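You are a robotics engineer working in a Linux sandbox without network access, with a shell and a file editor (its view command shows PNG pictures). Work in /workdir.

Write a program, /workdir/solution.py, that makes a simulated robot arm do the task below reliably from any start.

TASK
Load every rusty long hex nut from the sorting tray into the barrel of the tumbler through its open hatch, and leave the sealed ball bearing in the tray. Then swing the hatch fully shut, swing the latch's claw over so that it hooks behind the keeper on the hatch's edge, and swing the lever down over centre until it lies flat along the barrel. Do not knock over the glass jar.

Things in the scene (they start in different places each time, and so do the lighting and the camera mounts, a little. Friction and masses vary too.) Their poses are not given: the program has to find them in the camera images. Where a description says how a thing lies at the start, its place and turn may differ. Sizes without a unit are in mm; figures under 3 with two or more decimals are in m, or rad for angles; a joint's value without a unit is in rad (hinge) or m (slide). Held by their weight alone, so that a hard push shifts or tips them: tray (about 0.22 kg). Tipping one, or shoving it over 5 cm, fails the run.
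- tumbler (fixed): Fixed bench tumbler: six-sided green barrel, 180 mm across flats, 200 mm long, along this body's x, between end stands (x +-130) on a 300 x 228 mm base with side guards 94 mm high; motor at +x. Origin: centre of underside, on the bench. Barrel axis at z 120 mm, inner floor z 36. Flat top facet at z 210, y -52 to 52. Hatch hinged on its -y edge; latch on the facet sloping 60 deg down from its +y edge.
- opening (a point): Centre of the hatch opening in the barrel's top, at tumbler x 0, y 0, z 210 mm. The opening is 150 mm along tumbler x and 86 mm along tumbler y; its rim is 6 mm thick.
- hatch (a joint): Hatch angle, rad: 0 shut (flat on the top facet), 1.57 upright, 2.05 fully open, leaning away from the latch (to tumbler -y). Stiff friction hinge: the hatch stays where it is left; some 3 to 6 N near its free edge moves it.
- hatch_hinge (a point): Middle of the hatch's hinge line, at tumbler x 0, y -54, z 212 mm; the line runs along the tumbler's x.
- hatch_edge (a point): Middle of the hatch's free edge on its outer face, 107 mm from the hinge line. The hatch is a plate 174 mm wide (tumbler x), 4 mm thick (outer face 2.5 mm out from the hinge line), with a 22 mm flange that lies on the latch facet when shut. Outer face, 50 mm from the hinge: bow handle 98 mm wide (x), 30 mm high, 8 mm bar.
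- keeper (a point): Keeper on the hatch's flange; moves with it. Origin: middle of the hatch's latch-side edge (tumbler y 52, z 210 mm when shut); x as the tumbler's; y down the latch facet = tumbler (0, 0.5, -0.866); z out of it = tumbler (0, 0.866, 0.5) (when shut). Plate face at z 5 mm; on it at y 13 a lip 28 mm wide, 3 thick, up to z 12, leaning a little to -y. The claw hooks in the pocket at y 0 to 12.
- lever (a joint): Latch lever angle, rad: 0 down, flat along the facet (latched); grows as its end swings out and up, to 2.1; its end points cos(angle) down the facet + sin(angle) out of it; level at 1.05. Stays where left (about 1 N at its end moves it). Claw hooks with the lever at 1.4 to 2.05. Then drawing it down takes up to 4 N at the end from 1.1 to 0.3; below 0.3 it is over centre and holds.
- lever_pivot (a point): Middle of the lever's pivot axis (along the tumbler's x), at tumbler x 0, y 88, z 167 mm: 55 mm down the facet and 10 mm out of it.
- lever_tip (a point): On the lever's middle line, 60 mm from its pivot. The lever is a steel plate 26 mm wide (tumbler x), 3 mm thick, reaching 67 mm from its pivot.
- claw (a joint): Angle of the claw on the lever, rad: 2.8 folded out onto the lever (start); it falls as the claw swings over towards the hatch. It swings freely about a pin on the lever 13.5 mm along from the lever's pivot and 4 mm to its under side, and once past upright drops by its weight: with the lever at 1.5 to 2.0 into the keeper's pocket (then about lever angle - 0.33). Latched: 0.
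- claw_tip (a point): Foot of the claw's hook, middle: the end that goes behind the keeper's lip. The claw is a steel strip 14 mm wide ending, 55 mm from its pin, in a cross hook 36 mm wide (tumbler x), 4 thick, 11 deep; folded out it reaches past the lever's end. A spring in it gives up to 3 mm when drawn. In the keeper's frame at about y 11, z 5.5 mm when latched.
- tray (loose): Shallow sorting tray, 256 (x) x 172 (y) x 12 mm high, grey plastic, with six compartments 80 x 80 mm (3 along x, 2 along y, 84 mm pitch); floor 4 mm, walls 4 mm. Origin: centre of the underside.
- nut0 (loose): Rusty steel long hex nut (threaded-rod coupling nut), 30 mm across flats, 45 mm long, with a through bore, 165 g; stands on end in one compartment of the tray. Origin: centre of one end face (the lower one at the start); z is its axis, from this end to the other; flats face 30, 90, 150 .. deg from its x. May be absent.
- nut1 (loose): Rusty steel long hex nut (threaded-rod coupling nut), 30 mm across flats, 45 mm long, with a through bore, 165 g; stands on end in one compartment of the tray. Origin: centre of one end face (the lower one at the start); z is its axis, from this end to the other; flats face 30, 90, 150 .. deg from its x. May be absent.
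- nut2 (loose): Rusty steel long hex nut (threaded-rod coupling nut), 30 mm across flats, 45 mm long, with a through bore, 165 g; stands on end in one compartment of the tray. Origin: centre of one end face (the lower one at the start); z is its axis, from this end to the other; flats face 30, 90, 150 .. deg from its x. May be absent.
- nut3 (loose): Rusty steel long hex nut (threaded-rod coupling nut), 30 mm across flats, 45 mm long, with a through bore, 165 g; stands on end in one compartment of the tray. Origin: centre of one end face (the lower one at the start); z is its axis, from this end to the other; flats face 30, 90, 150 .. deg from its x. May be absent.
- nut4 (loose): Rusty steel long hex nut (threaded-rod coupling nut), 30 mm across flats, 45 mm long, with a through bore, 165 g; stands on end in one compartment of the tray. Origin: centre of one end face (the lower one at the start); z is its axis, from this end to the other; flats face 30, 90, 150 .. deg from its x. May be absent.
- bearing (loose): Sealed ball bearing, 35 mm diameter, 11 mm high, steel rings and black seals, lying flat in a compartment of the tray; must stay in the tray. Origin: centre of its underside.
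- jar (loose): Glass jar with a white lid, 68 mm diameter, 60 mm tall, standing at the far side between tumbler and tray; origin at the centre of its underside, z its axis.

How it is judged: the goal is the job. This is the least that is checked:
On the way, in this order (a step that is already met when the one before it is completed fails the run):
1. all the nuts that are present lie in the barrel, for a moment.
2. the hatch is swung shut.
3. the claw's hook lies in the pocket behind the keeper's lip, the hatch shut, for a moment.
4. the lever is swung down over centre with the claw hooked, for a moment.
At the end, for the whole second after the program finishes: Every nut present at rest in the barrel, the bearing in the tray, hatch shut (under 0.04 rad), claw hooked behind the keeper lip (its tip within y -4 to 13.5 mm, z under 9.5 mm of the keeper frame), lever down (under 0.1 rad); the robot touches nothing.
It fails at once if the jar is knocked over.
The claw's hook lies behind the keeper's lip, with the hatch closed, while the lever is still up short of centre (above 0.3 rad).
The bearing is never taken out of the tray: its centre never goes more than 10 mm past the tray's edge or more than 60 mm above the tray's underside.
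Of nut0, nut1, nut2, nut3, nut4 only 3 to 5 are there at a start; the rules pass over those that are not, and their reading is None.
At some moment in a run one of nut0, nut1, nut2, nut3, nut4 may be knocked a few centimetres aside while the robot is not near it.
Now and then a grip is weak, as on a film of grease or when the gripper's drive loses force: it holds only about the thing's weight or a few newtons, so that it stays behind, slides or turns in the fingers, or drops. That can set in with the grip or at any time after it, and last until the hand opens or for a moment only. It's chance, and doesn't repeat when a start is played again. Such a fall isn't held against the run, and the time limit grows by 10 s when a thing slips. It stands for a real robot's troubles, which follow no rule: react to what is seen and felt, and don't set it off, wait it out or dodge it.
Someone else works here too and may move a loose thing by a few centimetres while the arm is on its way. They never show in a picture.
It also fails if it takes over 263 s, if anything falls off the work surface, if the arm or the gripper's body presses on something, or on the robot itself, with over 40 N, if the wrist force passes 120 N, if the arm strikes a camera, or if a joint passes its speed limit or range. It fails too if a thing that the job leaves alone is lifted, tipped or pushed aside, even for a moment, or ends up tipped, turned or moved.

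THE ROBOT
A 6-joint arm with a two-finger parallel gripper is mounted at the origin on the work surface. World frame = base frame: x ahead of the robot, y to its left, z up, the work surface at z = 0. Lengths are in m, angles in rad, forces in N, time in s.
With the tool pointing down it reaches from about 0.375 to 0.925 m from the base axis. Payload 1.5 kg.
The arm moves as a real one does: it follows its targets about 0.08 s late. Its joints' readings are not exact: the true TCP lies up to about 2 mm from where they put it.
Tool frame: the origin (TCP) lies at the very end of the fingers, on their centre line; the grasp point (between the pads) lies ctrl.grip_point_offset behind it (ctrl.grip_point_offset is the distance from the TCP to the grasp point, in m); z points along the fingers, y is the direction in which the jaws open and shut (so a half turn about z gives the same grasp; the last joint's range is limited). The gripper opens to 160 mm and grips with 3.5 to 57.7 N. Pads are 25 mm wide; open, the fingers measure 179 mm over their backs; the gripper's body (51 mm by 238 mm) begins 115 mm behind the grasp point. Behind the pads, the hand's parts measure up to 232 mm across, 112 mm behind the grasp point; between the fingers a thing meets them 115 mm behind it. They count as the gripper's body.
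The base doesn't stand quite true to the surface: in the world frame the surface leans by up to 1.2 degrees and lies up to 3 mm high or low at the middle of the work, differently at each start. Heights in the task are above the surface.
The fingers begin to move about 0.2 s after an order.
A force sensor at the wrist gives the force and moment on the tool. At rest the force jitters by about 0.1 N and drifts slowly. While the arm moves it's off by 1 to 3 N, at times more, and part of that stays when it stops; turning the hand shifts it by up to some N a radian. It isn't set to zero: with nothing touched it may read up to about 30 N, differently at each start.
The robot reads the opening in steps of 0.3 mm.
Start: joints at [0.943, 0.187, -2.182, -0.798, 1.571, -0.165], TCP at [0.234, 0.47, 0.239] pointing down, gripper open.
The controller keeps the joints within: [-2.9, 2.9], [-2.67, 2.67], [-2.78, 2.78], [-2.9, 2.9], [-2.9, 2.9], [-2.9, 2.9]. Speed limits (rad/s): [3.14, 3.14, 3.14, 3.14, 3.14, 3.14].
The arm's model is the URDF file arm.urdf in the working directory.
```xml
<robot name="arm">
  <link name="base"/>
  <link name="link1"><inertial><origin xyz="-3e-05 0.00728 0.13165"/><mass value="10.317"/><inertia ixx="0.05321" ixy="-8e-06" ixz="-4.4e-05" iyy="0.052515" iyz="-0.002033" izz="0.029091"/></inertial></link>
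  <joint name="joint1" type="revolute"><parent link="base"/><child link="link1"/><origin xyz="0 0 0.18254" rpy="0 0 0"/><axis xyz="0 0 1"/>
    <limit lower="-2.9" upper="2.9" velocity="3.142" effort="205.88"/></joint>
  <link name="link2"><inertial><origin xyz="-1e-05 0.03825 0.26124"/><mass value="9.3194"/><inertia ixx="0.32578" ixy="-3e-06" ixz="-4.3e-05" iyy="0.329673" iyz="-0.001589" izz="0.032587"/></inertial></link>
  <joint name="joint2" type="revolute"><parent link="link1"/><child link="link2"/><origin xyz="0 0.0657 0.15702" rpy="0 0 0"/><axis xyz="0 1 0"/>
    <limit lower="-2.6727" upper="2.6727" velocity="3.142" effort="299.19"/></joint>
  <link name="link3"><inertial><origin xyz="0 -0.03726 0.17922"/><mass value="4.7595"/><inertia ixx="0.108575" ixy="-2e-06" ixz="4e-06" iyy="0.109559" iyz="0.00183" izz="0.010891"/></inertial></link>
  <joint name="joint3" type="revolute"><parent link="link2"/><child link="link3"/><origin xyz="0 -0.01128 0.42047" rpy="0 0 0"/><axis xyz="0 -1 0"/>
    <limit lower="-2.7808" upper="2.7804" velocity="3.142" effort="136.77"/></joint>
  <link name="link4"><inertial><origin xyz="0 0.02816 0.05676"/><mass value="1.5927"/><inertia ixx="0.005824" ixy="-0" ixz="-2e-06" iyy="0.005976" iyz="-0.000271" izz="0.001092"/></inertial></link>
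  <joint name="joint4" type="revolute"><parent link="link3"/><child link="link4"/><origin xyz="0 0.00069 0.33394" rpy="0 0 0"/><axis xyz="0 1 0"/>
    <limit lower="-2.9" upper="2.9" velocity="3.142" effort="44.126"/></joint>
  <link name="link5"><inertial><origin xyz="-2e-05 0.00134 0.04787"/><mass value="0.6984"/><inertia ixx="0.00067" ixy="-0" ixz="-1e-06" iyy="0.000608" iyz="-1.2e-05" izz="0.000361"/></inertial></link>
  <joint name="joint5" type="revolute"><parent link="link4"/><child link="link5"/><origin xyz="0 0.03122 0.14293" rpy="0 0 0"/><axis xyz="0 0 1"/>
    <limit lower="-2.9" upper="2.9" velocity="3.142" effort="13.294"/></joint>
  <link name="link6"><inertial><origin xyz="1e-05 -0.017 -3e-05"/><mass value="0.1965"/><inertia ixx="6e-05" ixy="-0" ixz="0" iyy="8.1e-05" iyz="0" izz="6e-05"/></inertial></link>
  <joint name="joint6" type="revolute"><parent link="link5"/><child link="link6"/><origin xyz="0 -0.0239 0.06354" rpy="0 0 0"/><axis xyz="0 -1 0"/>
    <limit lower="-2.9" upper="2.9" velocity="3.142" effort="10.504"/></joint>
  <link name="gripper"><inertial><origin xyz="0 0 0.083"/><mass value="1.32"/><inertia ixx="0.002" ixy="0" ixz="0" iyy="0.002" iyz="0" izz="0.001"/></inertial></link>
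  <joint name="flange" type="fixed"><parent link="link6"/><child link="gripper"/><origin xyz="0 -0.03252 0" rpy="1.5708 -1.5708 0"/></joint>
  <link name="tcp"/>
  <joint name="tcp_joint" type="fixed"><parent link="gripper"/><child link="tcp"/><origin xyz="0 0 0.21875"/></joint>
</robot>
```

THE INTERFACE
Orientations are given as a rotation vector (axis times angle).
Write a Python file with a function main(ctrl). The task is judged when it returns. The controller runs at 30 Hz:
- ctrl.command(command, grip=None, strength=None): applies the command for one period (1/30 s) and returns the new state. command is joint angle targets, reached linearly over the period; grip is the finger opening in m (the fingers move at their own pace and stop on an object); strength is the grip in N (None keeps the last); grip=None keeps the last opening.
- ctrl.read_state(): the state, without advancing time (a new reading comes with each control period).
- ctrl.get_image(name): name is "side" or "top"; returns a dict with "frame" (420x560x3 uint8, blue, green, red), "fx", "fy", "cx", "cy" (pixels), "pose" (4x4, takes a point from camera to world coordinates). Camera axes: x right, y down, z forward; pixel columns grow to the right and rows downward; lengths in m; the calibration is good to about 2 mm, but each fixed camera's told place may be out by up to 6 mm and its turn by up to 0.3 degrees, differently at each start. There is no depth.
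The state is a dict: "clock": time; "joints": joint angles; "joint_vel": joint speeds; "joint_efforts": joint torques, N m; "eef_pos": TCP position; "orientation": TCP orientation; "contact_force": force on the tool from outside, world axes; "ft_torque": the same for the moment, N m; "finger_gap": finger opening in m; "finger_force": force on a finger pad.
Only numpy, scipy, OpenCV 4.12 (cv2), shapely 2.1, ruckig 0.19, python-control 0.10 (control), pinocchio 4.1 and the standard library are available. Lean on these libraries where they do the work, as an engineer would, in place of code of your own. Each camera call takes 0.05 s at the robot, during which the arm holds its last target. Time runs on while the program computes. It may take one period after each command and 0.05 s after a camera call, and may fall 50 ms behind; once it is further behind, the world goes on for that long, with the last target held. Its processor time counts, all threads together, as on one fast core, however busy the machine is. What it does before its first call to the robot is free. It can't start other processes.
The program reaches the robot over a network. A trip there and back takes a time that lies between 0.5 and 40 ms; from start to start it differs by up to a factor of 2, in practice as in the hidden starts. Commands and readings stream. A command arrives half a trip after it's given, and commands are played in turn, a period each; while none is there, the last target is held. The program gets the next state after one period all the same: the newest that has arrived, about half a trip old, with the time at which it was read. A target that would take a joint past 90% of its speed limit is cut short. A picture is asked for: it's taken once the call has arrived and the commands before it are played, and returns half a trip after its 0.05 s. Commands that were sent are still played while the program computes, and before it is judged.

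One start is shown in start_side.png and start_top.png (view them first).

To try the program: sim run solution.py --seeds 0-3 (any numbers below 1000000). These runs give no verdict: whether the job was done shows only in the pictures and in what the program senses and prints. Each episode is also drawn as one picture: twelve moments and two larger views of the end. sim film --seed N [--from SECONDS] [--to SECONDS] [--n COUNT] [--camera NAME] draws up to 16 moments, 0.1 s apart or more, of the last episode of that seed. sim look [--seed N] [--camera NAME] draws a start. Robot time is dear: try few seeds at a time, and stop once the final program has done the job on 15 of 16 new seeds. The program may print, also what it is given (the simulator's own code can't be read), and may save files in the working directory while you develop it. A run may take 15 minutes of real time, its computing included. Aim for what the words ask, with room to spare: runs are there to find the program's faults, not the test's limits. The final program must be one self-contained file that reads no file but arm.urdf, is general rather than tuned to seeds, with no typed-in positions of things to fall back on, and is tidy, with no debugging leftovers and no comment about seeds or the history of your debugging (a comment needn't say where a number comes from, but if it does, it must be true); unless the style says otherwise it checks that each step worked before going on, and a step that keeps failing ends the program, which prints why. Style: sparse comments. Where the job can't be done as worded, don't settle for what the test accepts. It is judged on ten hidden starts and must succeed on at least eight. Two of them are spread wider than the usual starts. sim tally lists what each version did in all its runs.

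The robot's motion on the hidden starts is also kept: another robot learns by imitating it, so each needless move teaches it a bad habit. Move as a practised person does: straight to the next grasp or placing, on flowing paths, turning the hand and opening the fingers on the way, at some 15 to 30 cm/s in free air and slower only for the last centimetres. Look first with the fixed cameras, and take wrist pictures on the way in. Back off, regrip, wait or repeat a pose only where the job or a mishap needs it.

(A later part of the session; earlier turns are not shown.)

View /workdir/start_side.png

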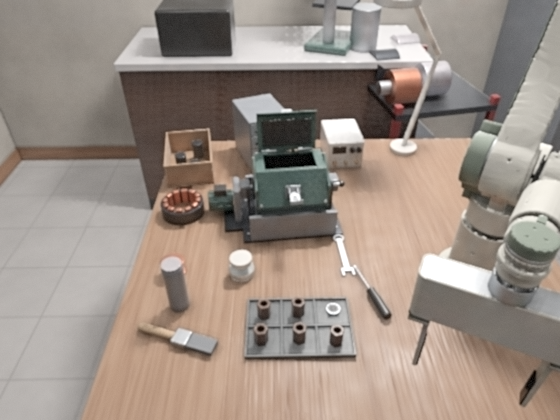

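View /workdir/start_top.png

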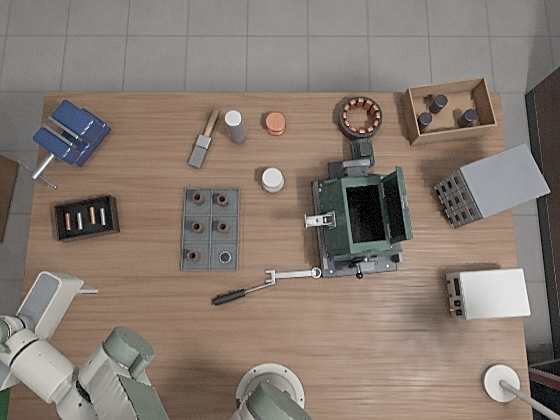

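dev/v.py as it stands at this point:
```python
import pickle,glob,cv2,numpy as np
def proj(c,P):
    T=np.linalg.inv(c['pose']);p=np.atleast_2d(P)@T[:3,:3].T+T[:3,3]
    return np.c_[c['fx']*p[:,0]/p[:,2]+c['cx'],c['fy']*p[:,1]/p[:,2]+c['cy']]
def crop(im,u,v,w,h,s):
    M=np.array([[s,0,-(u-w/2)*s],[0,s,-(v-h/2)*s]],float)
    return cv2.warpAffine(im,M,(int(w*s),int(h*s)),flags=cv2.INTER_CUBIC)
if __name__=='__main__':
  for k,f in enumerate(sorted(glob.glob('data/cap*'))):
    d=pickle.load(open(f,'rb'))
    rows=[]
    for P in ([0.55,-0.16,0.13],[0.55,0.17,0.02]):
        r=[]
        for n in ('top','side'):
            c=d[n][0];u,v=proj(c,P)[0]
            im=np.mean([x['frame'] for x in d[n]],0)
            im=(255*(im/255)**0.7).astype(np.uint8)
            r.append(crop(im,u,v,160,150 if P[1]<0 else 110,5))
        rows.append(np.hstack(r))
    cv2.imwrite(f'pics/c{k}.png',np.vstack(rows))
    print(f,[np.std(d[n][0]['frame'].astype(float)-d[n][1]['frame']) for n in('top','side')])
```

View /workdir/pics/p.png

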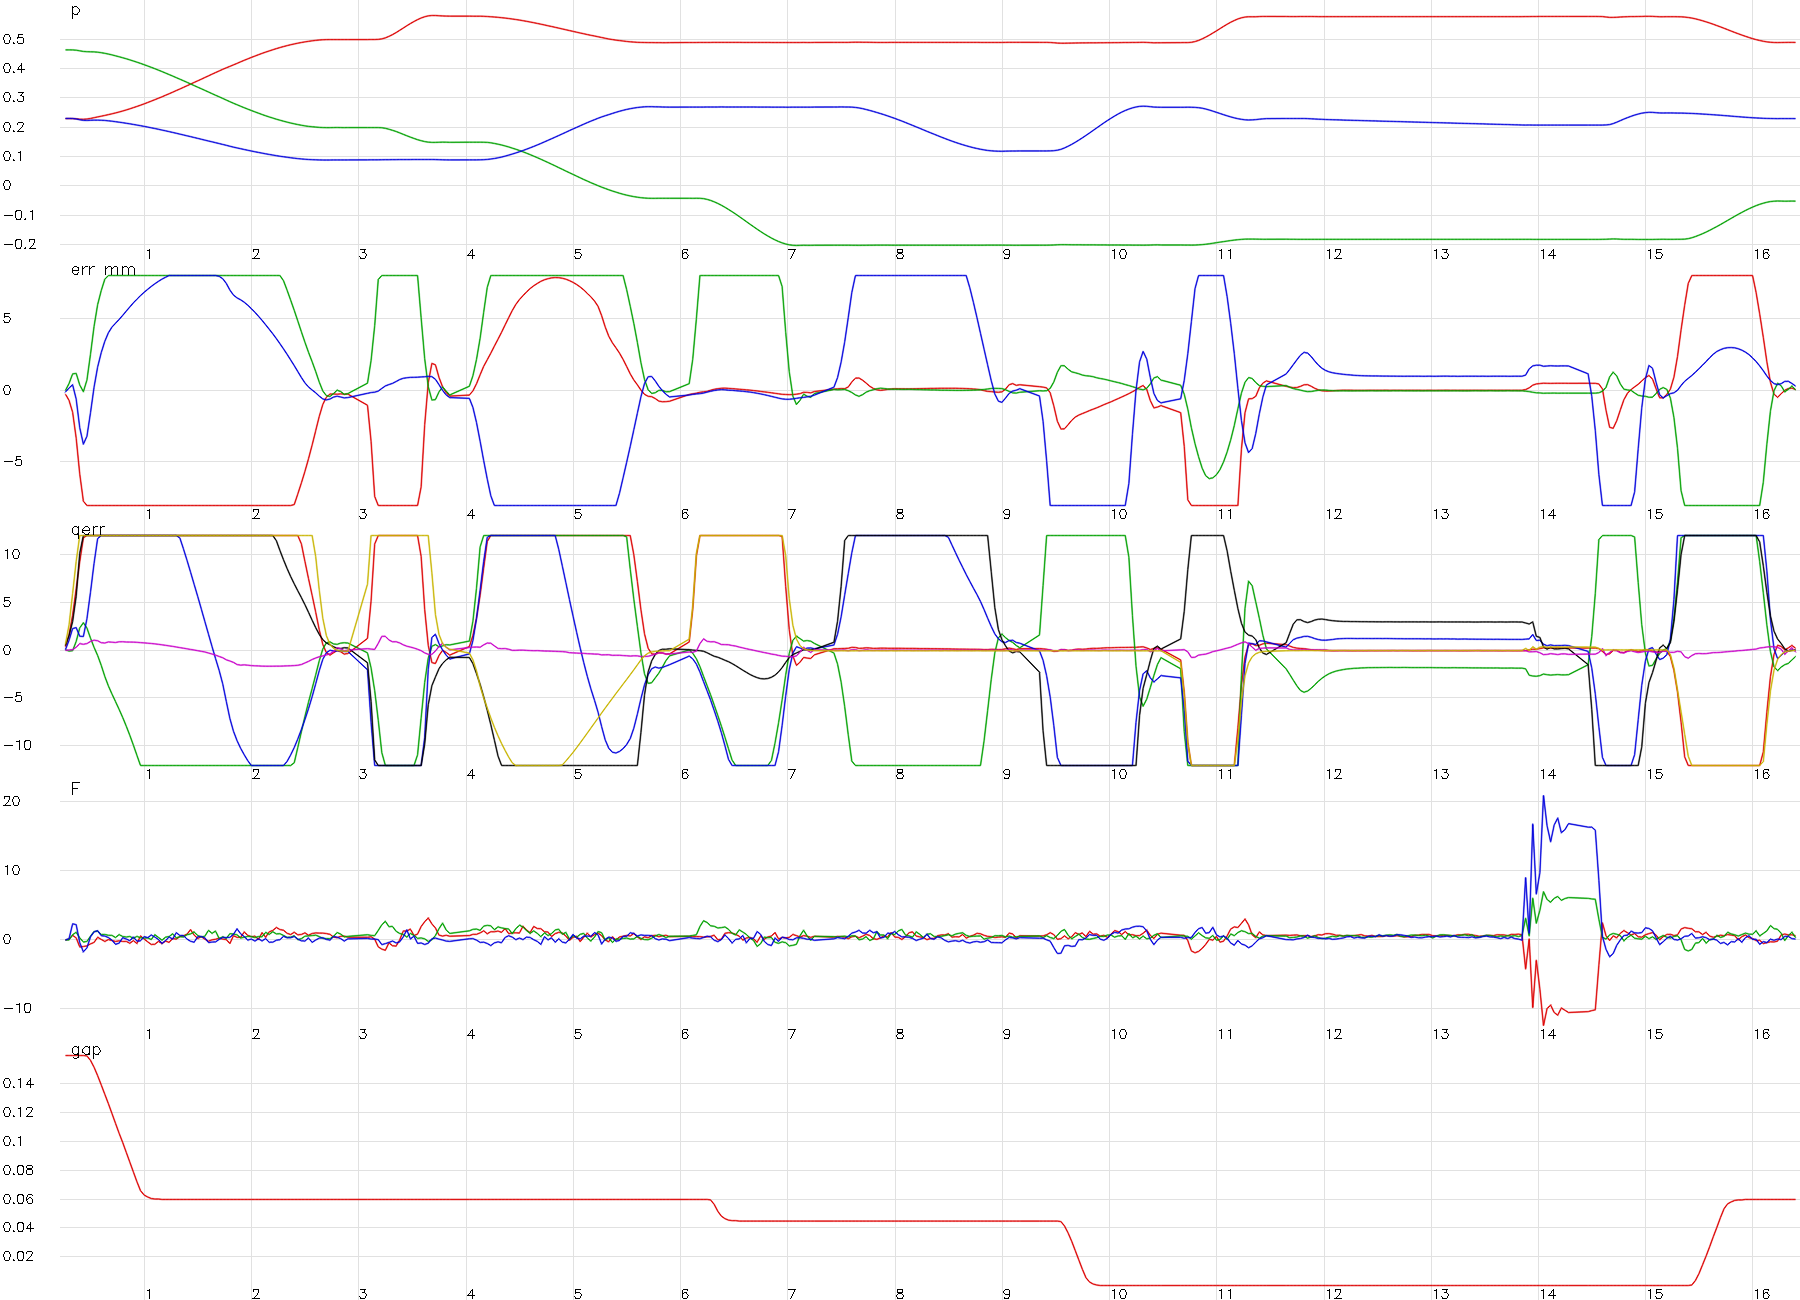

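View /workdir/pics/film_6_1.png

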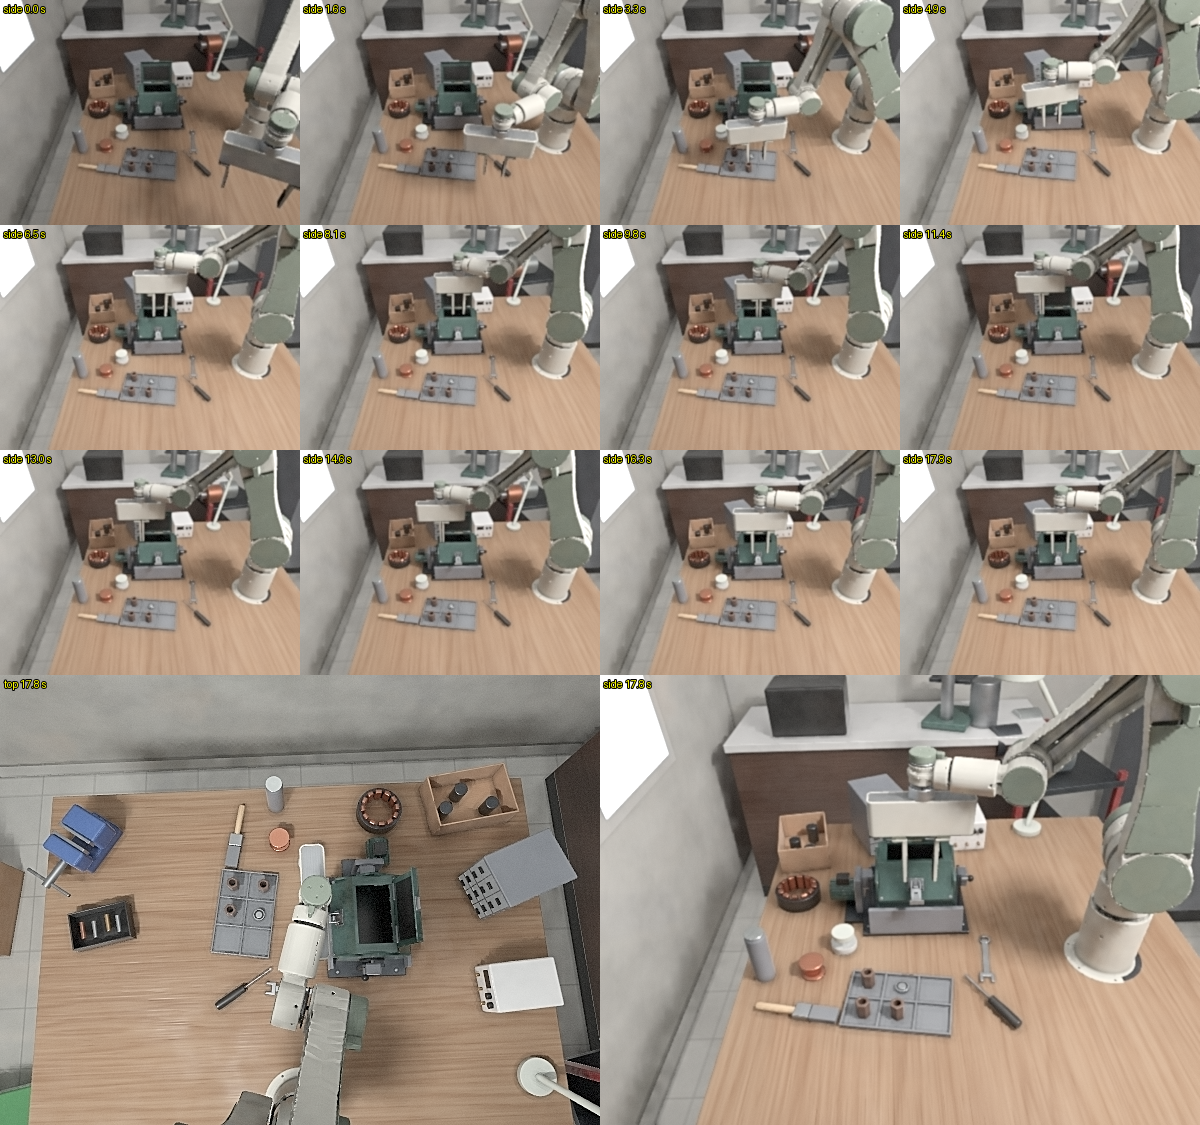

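```bash
cd /workdir; cat > dev/p1.py <<'E'
"""Loads the nuts into the tumbler, shuts its hatch and latches it."""
import itertools

import cv2
import numpy as np
import pinocchio as pin
from scipy.interpolate import BSpline
from scipy.ndimage import map_coordinates
from scipy.optimize import least_squares
from shapely.geometry import LineString, Point

cv2.setNumThreads(1)

MM = 1e-3
DT = 1 / 30
UP = np.array([0.0, 0.0, 1.0])
CAMERAS = ("top", "side")

# Boxes are (low corner, high corner) in their body's frame.
HAND = np.array([[-25.5, -119, -200], [25.5, 119, -126.5]]) * MM
TRAY = np.array([[-128, -86, 0], [128, 86, 12]]) * MM
BASE = np.array([[-150, -114, 0], [150, 114, 10]]) * MM
OPENING = np.array([[-75, -43, 204], [75, 43, 210]]) * MM


class Failure(Exception):
    pass


def unit(angle):
    return np.stack([np.cos(angle), np.sin(angle)], -1)


def wrap(angle, period):
    return (angle + period / 2) % period - period / 2


def rot_z(angle):
    return pin.exp3(UP * angle)


def apply(pose, points):
    return np.asarray(points) @ pose.rotation.T + pose.translation


def sample(image, uv):
    return map_coordinates(image, [uv[..., 1], uv[..., 0]], order=1, mode="nearest")


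def box_outline(box, eye):
    """Edges of a box on its silhouette as seen from eye, as (start, end, axis)."""
    seen = np.array([eye < box[0], eye > box[1]])
    for axis in range(3):
        j, k = (axis + 1) % 3, (axis + 2) % 3
        for a, b in itertools.product((0, 1), repeat=2):
            if seen[a, j] != seen[b, k]:
                ends = box.copy()
                ends[:, j], ends[:, k] = box[a, j], box[b, k]
                yield ends[0], ends[1], axis


class Picture:
    def __init__(self, name, shot, state):
        self.name, self.state = name, state
        self.told = pin.SE3(np.array(shot["pose"]))
        self.focal = np.array([shot["fx"], shot["fy"]])
        self.centre = np.array([shot["cx"], shot["cy"]])
        self.blue, green, red = cv2.split(shot["frame"].astype(np.float32))
        self.light = (self.blue + green + red) / 3
        self.warmth = (red - self.blue) / (self.light + 10)
        self.greenness = (green - red) / (self.light + 10)


class Scene:
    """Camera errors, bench plane, tumbler and tray, fitted together to measured edges.

    Views of the hand tie the cameras to the arm's own coordinates.
    """

    SLOT = {"top": slice(0, 6), "side": slice(6, 12), "bench": slice(12, 15),
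            "tumbler": slice(15, 18), "tray": slice(18, 21)}
    SPREAD = np.array(([0.004] * 3 + [0.003] * 3) * 2 + [0.003, 0.012, 0.012] + [10.0] * 6)
    MIDDLE = np.array([0.55, 0.0])

    def __init__(self):
        self.x = np.zeros(len(self.SPREAD))
        self.edges = []

    def camera(self, pic):
        error = self.x[self.SLOT[pic.name]]
        return pin.SE3(pin.exp3(error[3:]) @ pic.told.rotation, pic.told.translation + error[:3])

    def bench_z(self, xy):
        height, *slope = self.x[self.SLOT["bench"]]
        return height + (np.asarray(xy)[..., :2] - self.MIDDLE) @ slope

    def pose(self, body):
        x, y, yaw = self.x[self.SLOT[body]]
        _, dx, dy = self.x[self.SLOT["bench"]]
        lean = pin.exp3(np.array([dy, -dx, 0.0]))
        return pin.SE3(lean @ rot_z(yaw), np.array([x, y, self.bench_z([x, y])]))

    def project(self, pic, points):
        p = apply(self.camera(pic).inverse(), points)
        return p[..., :2] / p[..., 2:] * pic.focal + pic.centre

    def unproject(self, pic, uv, height):
        """The point seen at a pixel that lies at the given height above the bench."""
        camera = self.camera(pic)
        eye = camera.translation
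        ray = camera.rotation @ np.append((uv - pic.centre) / pic.focal, 1)
        drop = ray[2] - ray[:2] @ self.x[self.SLOT["bench"]][1:]
        return eye + ray * (self.bench_z(eye) + height - eye[2]) / drop

    def plan_view(self, pic, image, height, low, high, step):
        """The image resampled on a plane above the bench; columns along x, rows along y."""
        corners = np.array([low, [high[0], low[1]], high, [low[0], high[1]]])
        uv = self.project(pic, np.c_[corners, self.bench_z(corners) + height])
        warp = cv2.getPerspectiveTransform(np.float32(uv), np.float32((corners - low) / step))
        return cv2.warpPerspective(image, warp, np.int32((corners[2] - low) / step))

    def measure(self, pic, image, body, segments, inside, reach, contrast, frame=None):
        """Finds where the image falls off, going outwards, near each model segment."""
        frame = frame or self.pose(body)
        steps = np.arange(-reach - 1, reach + 1.01, 0.25)
        middle = self.project(pic, apply(frame, inside))
        points, pixels, normals = [], [], []
        for start, end in segments:
            pieces = int(np.clip(np.linalg.norm(end - start) / 0.05, 1, 4))
            for line in np.linspace(start, end, 10 * pieces).reshape(pieces, 10, 3):
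                uv = self.project(pic, apply(frame, line))
                if uv.min() < reach + 2 or np.any(uv > np.array(image.shape[::-1]) - reach - 3):
                    continue
                normal = (uv[-1] - uv[0])[::-1] * [1, -1]
                normal *= np.sign(normal @ (uv[0] - middle)) / np.linalg.norm(normal)
                profile = np.median(sample(image, uv[:, None] + steps[:, None] * normal), 0)
                fall = profile[:-8] - profile[8:]
                k = fall.argmax()
                if fall[k] < contrast or not 1 < k < len(fall) - 2:
                    continue
                weight = np.clip(fall - 0.6 * fall[k], 0, None) * (abs(np.arange(len(fall)) - k) < 7)
                shift = weight @ steps[4:-4] / weight.sum()
                point = line.mean(0)
                pixels.append(self.project(pic, apply(frame, point)) + shift * normal)
                points.append(point if body else apply(frame, point))
                normals.append(normal)
        if points:
            self.edges.append((pic, body, np.array(points), np.array(pixels), np.array(normals)))

    def residuals(self, x):
        self.x = x
        out = []
        for pic, body, points, pixels, normals in self.edges:
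            world = apply(self.pose(body), points) if body else points
            out.append(((self.project(pic, world) - pixels) * normals).sum(1))
        return np.concatenate(out)

    def adjust(self, tolerance=0.5):
        def cost(x):
            r = self.residuals(x) / tolerance
            return np.r_[np.sign(r) * np.sqrt(np.log1p(r * r)), x / self.SPREAD]
        self.x = least_squares(cost, self.x, x_scale=0.005, ftol=1e-3, max_nfev=8).x

    def eye(self, pic, frame):
        return frame.actInv(self.camera(pic).translation)

    def measure_tumbler(self, pic, reach):
        eye = self.eye(pic, self.pose("tumbler"))
        rim = []
        for axis, side in itertools.product((0, 1), repeat=2):
            ends = OPENING * [0.85, 0.85, 1]
            ends[:, axis] = OPENING[side, axis]
            wall_seen = (eye[axis] < ends[0, axis]) == side
            ends[:, 2] = OPENING[0 if wall_seen else 1, 2]
            rim.append(ends)
        self.measure(pic, -pic.light, "tumbler", rim, OPENING.mean(0), reach, 12)
        base = [(a, b) for a, b, axis in box_outline(BASE, eye)
                if (axis == 0 and a[1] > 0 and pic.name == "side") or (axis == 1 and a[0] < 0 and pic.name == "top")]
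        self.measure(pic, -pic.light, "tumbler", base, BASE.mean(0) + [0, 0, 0.0], reach, 15)

    def measure_tray(self, pic, reach):
        outline = box_outline(TRAY, self.eye(pic, self.pose("tray")))
        sides = [(a, b) for a, b, axis in outline if axis < 2]
        self.measure(pic, -pic.warmth, "tray", sides, TRAY.mean(0), reach, 0.06)

    def measure_hand(self, pic, reach):
        frame = pin.SE3(pin.exp3(np.array(pic.state["orientation"])), np.array(pic.state["eef_pos"]))
        segments = []
        for a, b, axis in box_outline(HAND, self.eye(pic, frame)):
            far = apply(frame, b)[0] > apply(frame, a)[0]
            if pic.name == "top" and axis == 1:
                spans = [(0.8, 0.95)] if far else [(0.05, 0.2)]
            elif pic.name == "top" and axis == 0 and apply(frame, a)[0] > frame.translation[0]:
                spans = [(0.25, 0.75)]
            elif pic.name == "side" and axis == 1 and a[2] == HAND[1, 2]:
                spans = [(0.05, 0.22), (0.78, 0.95)]
            elif pic.name == "side" and axis == 2:
                spans = [(0.2, 0.8)]
            else:
                spans = []
            segments += [(a + (b - a) * s, a + (b - a) * t) for s, t in spans]
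        self.measure(pic, pic.blue, None, segments, HAND.mean(0), reach, 25, frame)

    def find_rectangle(self, mask, size, low, step):
        """Centre and yaw of the blob in a plan view that best matches a rectangle."""
        best = (np.inf,)
        for contour in cv2.findContours(mask, cv2.RETR_EXTERNAL, cv2.CHAIN_APPROX_NONE)[0]:
            centre, (w, h), angle = cv2.minAreaRect(contour)
            if w < h:
                w, h, angle = h, w, angle + 90
            misfit = abs(np.array([w, h]) * step / size - 1).sum() + 1 - cv2.contourArea(contour) / (w * h + 1)
            best = min(best, (misfit, *(low + np.array(centre) * step), wrap(np.radians(angle), np.pi)))
        return best

    def survey(self, top, side):
        low, high, step = np.array([0.2, -0.6]), np.array([0.95, 0.6]), 0.002
        def view(image, height):
            return self.plan_view(top, image, height, low, high, step)
        def tidy(mask, size):
            return cv2.morphologyEx(np.uint8(mask), cv2.MORPH_OPEN, cv2.getStructuringElement(cv2.MORPH_ELLIPSE, (size, size)))
        light = view(top.light, OPENING[1, 2])
        green = tidy(view(top.greenness, OPENING[1, 2]) > 0.08, 5)
        if not green.any():
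            raise Failure("the tumbler is not in view")
        near = cv2.dilate(green, np.ones((45, 45))) > 0
        level = np.median(light[green > 0])
        size = np.ptp(OPENING, axis=0)[:2]
        misfit, *place = min(self.find_rectangle(tidy(near & (light < k * level), 7), size, low, step)
                             for k in (0.4, 0.55, 0.7))
        if misfit > 0.4:
            raise Failure("the tumbler's opening was not found")
        self.x[self.SLOT["tumbler"]] = place
        warmth = cv2.blur(view(top.warmth, TRAY[1, 2]), (3, 3))
        wood = np.percentile(warmth, 70)
        size = np.ptp(TRAY, axis=0)[:2]
        def grey(k):
            mask = np.uint8(warmth < k * wood)
            cv2.drawContours(mask, cv2.findContours(mask, cv2.RETR_EXTERNAL, cv2.CHAIN_APPROX_NONE)[0], -1, 1, -1)
            return tidy(mask, 25)
        misfit, *place = min(self.find_rectangle(grey(k), size, low, step) for k in (0.3, 0.5))
        if misfit > 0.4:
            raise Failure("the tray was not found")
        self.x[self.SLOT["tray"]] = place
        for pics, reach, tolerance in (([top], 4, 1.0), ([top, side], 7, 2.0), ([top, side], 2.5, 0.5)):
            self.edges = []
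            for pic in pics:
                self.measure_tumbler(pic, reach)
                self.measure_tray(pic, reach)
            self.adjust(tolerance)
E
cat > dev/t2.py <<'E'
import sys,time,pickle,glob; sys.path.insert(0,'dev')
from p1 import *
from v import crop
np.set_printoptions(precision=2,suppress=True,linewidth=200)
def show(sc,pic,frame,cen,w,h,s):
    u,v=sc.project(pic,cen);im=crop(frame,u,v,w,h,s);o=np.array([u-w/2,v-h/2])
    for p,body,pts,pix,nor in sc.edges:
        if p is not pic:continue
        m=sc.project(p,apply(sc.pose(body),pts) if body else pts)
        for a,b,n in zip(m,pix,nor):
            t=n[::-1]*[1,-1]*2.5
            for c,col in((a,(0,0,255)),(b,(0,255,255))):
                cv2.line(im,np.int32((c-t-o)*s*16),np.int32((c+t-o)*s*16),col,1,cv2.LINE_AA,4)
    return im
if __name__=='__main__':
  for f in sorted(glob.glob('data/e1*')):
    shots,log,b=pickle.load(open(f,'rb'))
    P=[{n:Picture(n,s[n],s['state']) for n in CAMERAS} for s in shots]
    sc=Scene();t=time.time();sc.survey(P[0]['top'],P[0]['side']);print(time.time()-t,sc.x*1000)
    for k in(1,2,5,3,4):
        for n in CAMERAS: sc.measure_hand(P[k][n],7 if k==1 else 4)
        t=time.time();sc.adjust(2 if k==1 else .5);print(time.time()-t,sc.x*1000)
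    for e in sc.edges:
        p,body,pts,pix,nor=e;print(p.name,body,((pix-sc.project(p,apply(sc.pose(body),pts) if body else pts))*nor).sum(1))
    print('top z',sc.pose('tumbler').act(np.array([.088,.02,.21])),min(l[2]['eef_pos'][2] for l in log[-80:]))
    rows=[np.hstack([show(sc,P[0][n],shots[0][n]['frame'],np.array([.52,.03,.05]),240,240,4) for n in CAMERAS])]
    rows.append(np.hstack([show(sc,P[k][n],shots[k][n]['frame'],shots[k]['state']['eef_pos']+[.0,0,.16],120,160,4) for k in (2,5) for n in CAMERAS]))
    cv2.imwrite('pics/%s.png'%f[5:-4],np.vstack(rows))
E
python dev/t2.py
```

View /workdir/pics/e1_3140818.png

```text
0.15129446983337402 [  -2.09   -0.39   -1.74   -0.6     1.54    1.41    2.08    0.42    0.05   -0.59   -1.41   -0.41    0.95   -9.61   16.9   547.21 -177.08 -197.38  526.09  322.15   67.34]
0.03378462791442871 [  -2.5    -0.18   -1.91   -0.43    1.84    0.67    1.18    1.87   -0.3     0.09   -0.82   -0.07   -0.57   -3.58   11.25  547.06 -176.78 -194.13  525.34  323.05   65.88]
0.03538966178894043 [  -1.23    0.19   -3.53    0.49    1.42    1.1     3.01    3.16   -2.54   -0.11   -2.03   -0.7    -2.92   -9.27   18.55  548.45 -175.12 -198.01  527.48  324.75   66.92]
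0.03031468391418457 [  -1.11    0.59   -4.19    0.6     1.43    0.91    2.9     3.73   -2.19   -0.25   -2.31   -0.85   -2.52   -9.17   17.75  548.4  -174.69 -198.19  527.54  325.04   66.72]
0.03493046760559082 [  -1.17   -0.01   -4.79    0.94    1.41    0.9     3.06    3.82   -2.84   -0.5    -2.03   -0.69   -2.99   -9.44   17.72  548.36 -174.9  -198.19  527.53  324.89   66.82]
0.04022526741027832 [  -0.94    0.31   -5.03    0.74    1.45    0.99    2.88    4.19   -2.8    -0.68   -2.18   -0.46   -2.96   -9.47   17.23  548.52 -174.85 -198.08  527.63  324.91   66.93]
top tumbler [ 0.03  0.41  0.11 -0.1  -0.11 -0.11]
top tumbler [0.   0.19 0.48 0.12]
top tray [ 0.14  0.03 -0.08 -0.16 -0.04 -0.11 -0.2   0.    0.16  0.03 -0.23  0.26  0.11  0.09]
side tumbler [-0.34  0.05 -0.46 -0.39 -0.13 -0.26]
side tumbler [ 0.14  0.12  0.09 -0.09]
side tray [ 0.07 -0.3  -0.25  0.14  0.38  0.17  0.12 -0.02]
top None [3.48 2.98]
side None [-0.69  0.29 -3.42 -0.24]
top None [ 0.83 -0.1 ]
side None [-1.1  -0.87  0.09 -3.89]
top None [3.27 0.21 0.07]
side None [-0.04  0.38 -1.72 -1.04]
top None [ 2.09 -2.83]
side None [-0.25 -0.05 -1.93 -0.23]
top None [0.29 0.11]
side None [-0.16  0.29 -2.02 -0.5 ]
top z [ 0.64 -0.18  0.2 ] 0.21973897816629495
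0.1616361141204834 [   0.47   -4.37   -0.32   -2.75   -1.61   -0.84   -0.45    4.37    1.11    0.64    0.38    0.02   -0.45  -18.53    7.63  488.35 -207.72   -8.45  542.96  142.04 -147.44]
0.03251814842224121 [   0.2    -2.78   -1.07   -1.89   -0.45   -0.18   -1.43    3.43   -1.22    1.43    0.54   -0.94   -0.49   -5.93    4.73  488.1  -205.13   -1.73  541.06  144.54 -145.22]
0.057627201080322266 [  -1.37   -6.44   -3.94   -2.98    0.09   -1.54   -2.68    3.97   -2.44    0.09    0.99   -1.45   -4.82  -18.02    6.5   484.14 -210.3    -8.93  539.01  139.78 -148.28]
0.08463239669799805 [  -0.91   -4.11   -4.9    -2.15   -0.64   -1.03   -2.12    5.26   -1.13    1.68    1.01   -0.4    -4.2   -18.81    7.5   485.66 -206.53   -8.58  540.27  143.07 -147.93]
0.0487973690032959 [  -0.96   -4.82   -5.78   -1.91   -0.86   -1.01   -1.46    5.11   -1.74    1.58    1.85    0.09   -4.79  -19.46    7.25  485.9  -206.94   -8.29  540.51  142.7  -147.63]
0.04000997543334961 [  -0.78   -4.48   -6.7    -2.1    -0.92   -1.08   -1.35    4.43   -2.09    1.93    1.91    0.22   -4.99  -19.42    7.34  486.1  -206.71   -8.25  540.68  142.66 -147.69]
top tumbler [-0.41  0.17  0.13  0.1   0.14  0.  ]
top tumbler [0.05 0.44 0.45 0.03]
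top tray [-0.1  -0.15 -0.24 -0.39 -0.59 -0.2  -0.12 -0.2  -0.16  0.1  -0.08 -0.18  0.04 -0.3 ]
side tumbler [-0.74 -0.12  0.1  -0.25  0.03 -0.13]
side tumbler [-0.02  0.11 -0.    0.06]
side tray [-0.5  -2.03 -0.74 -0.44  0.03 -0.1  -0.13 -0.06  0.04 -0.31 -0.31  0.22 -0.07]
top None [ 0.34  2.01 -6.21]
side None [-0.94 -0.11 -0.51 -6.08]
top None [ 1.09 -0.78  1.73]
side None [ 0.13  0.6  -1.59]
top None [-0.04  0.49 -0.05]
side None [ 0.08 -0.05 -0.03]
top None [ 0.05 -0.02  0.83]
side None [-0.07  2.49 -0.33]
top None [ 0.06  0.8  -0.02]
side None [-1.23 -0.87  0.1 ]
top z [ 0.58 -0.19  0.2 ] 0.20835093017415413
```

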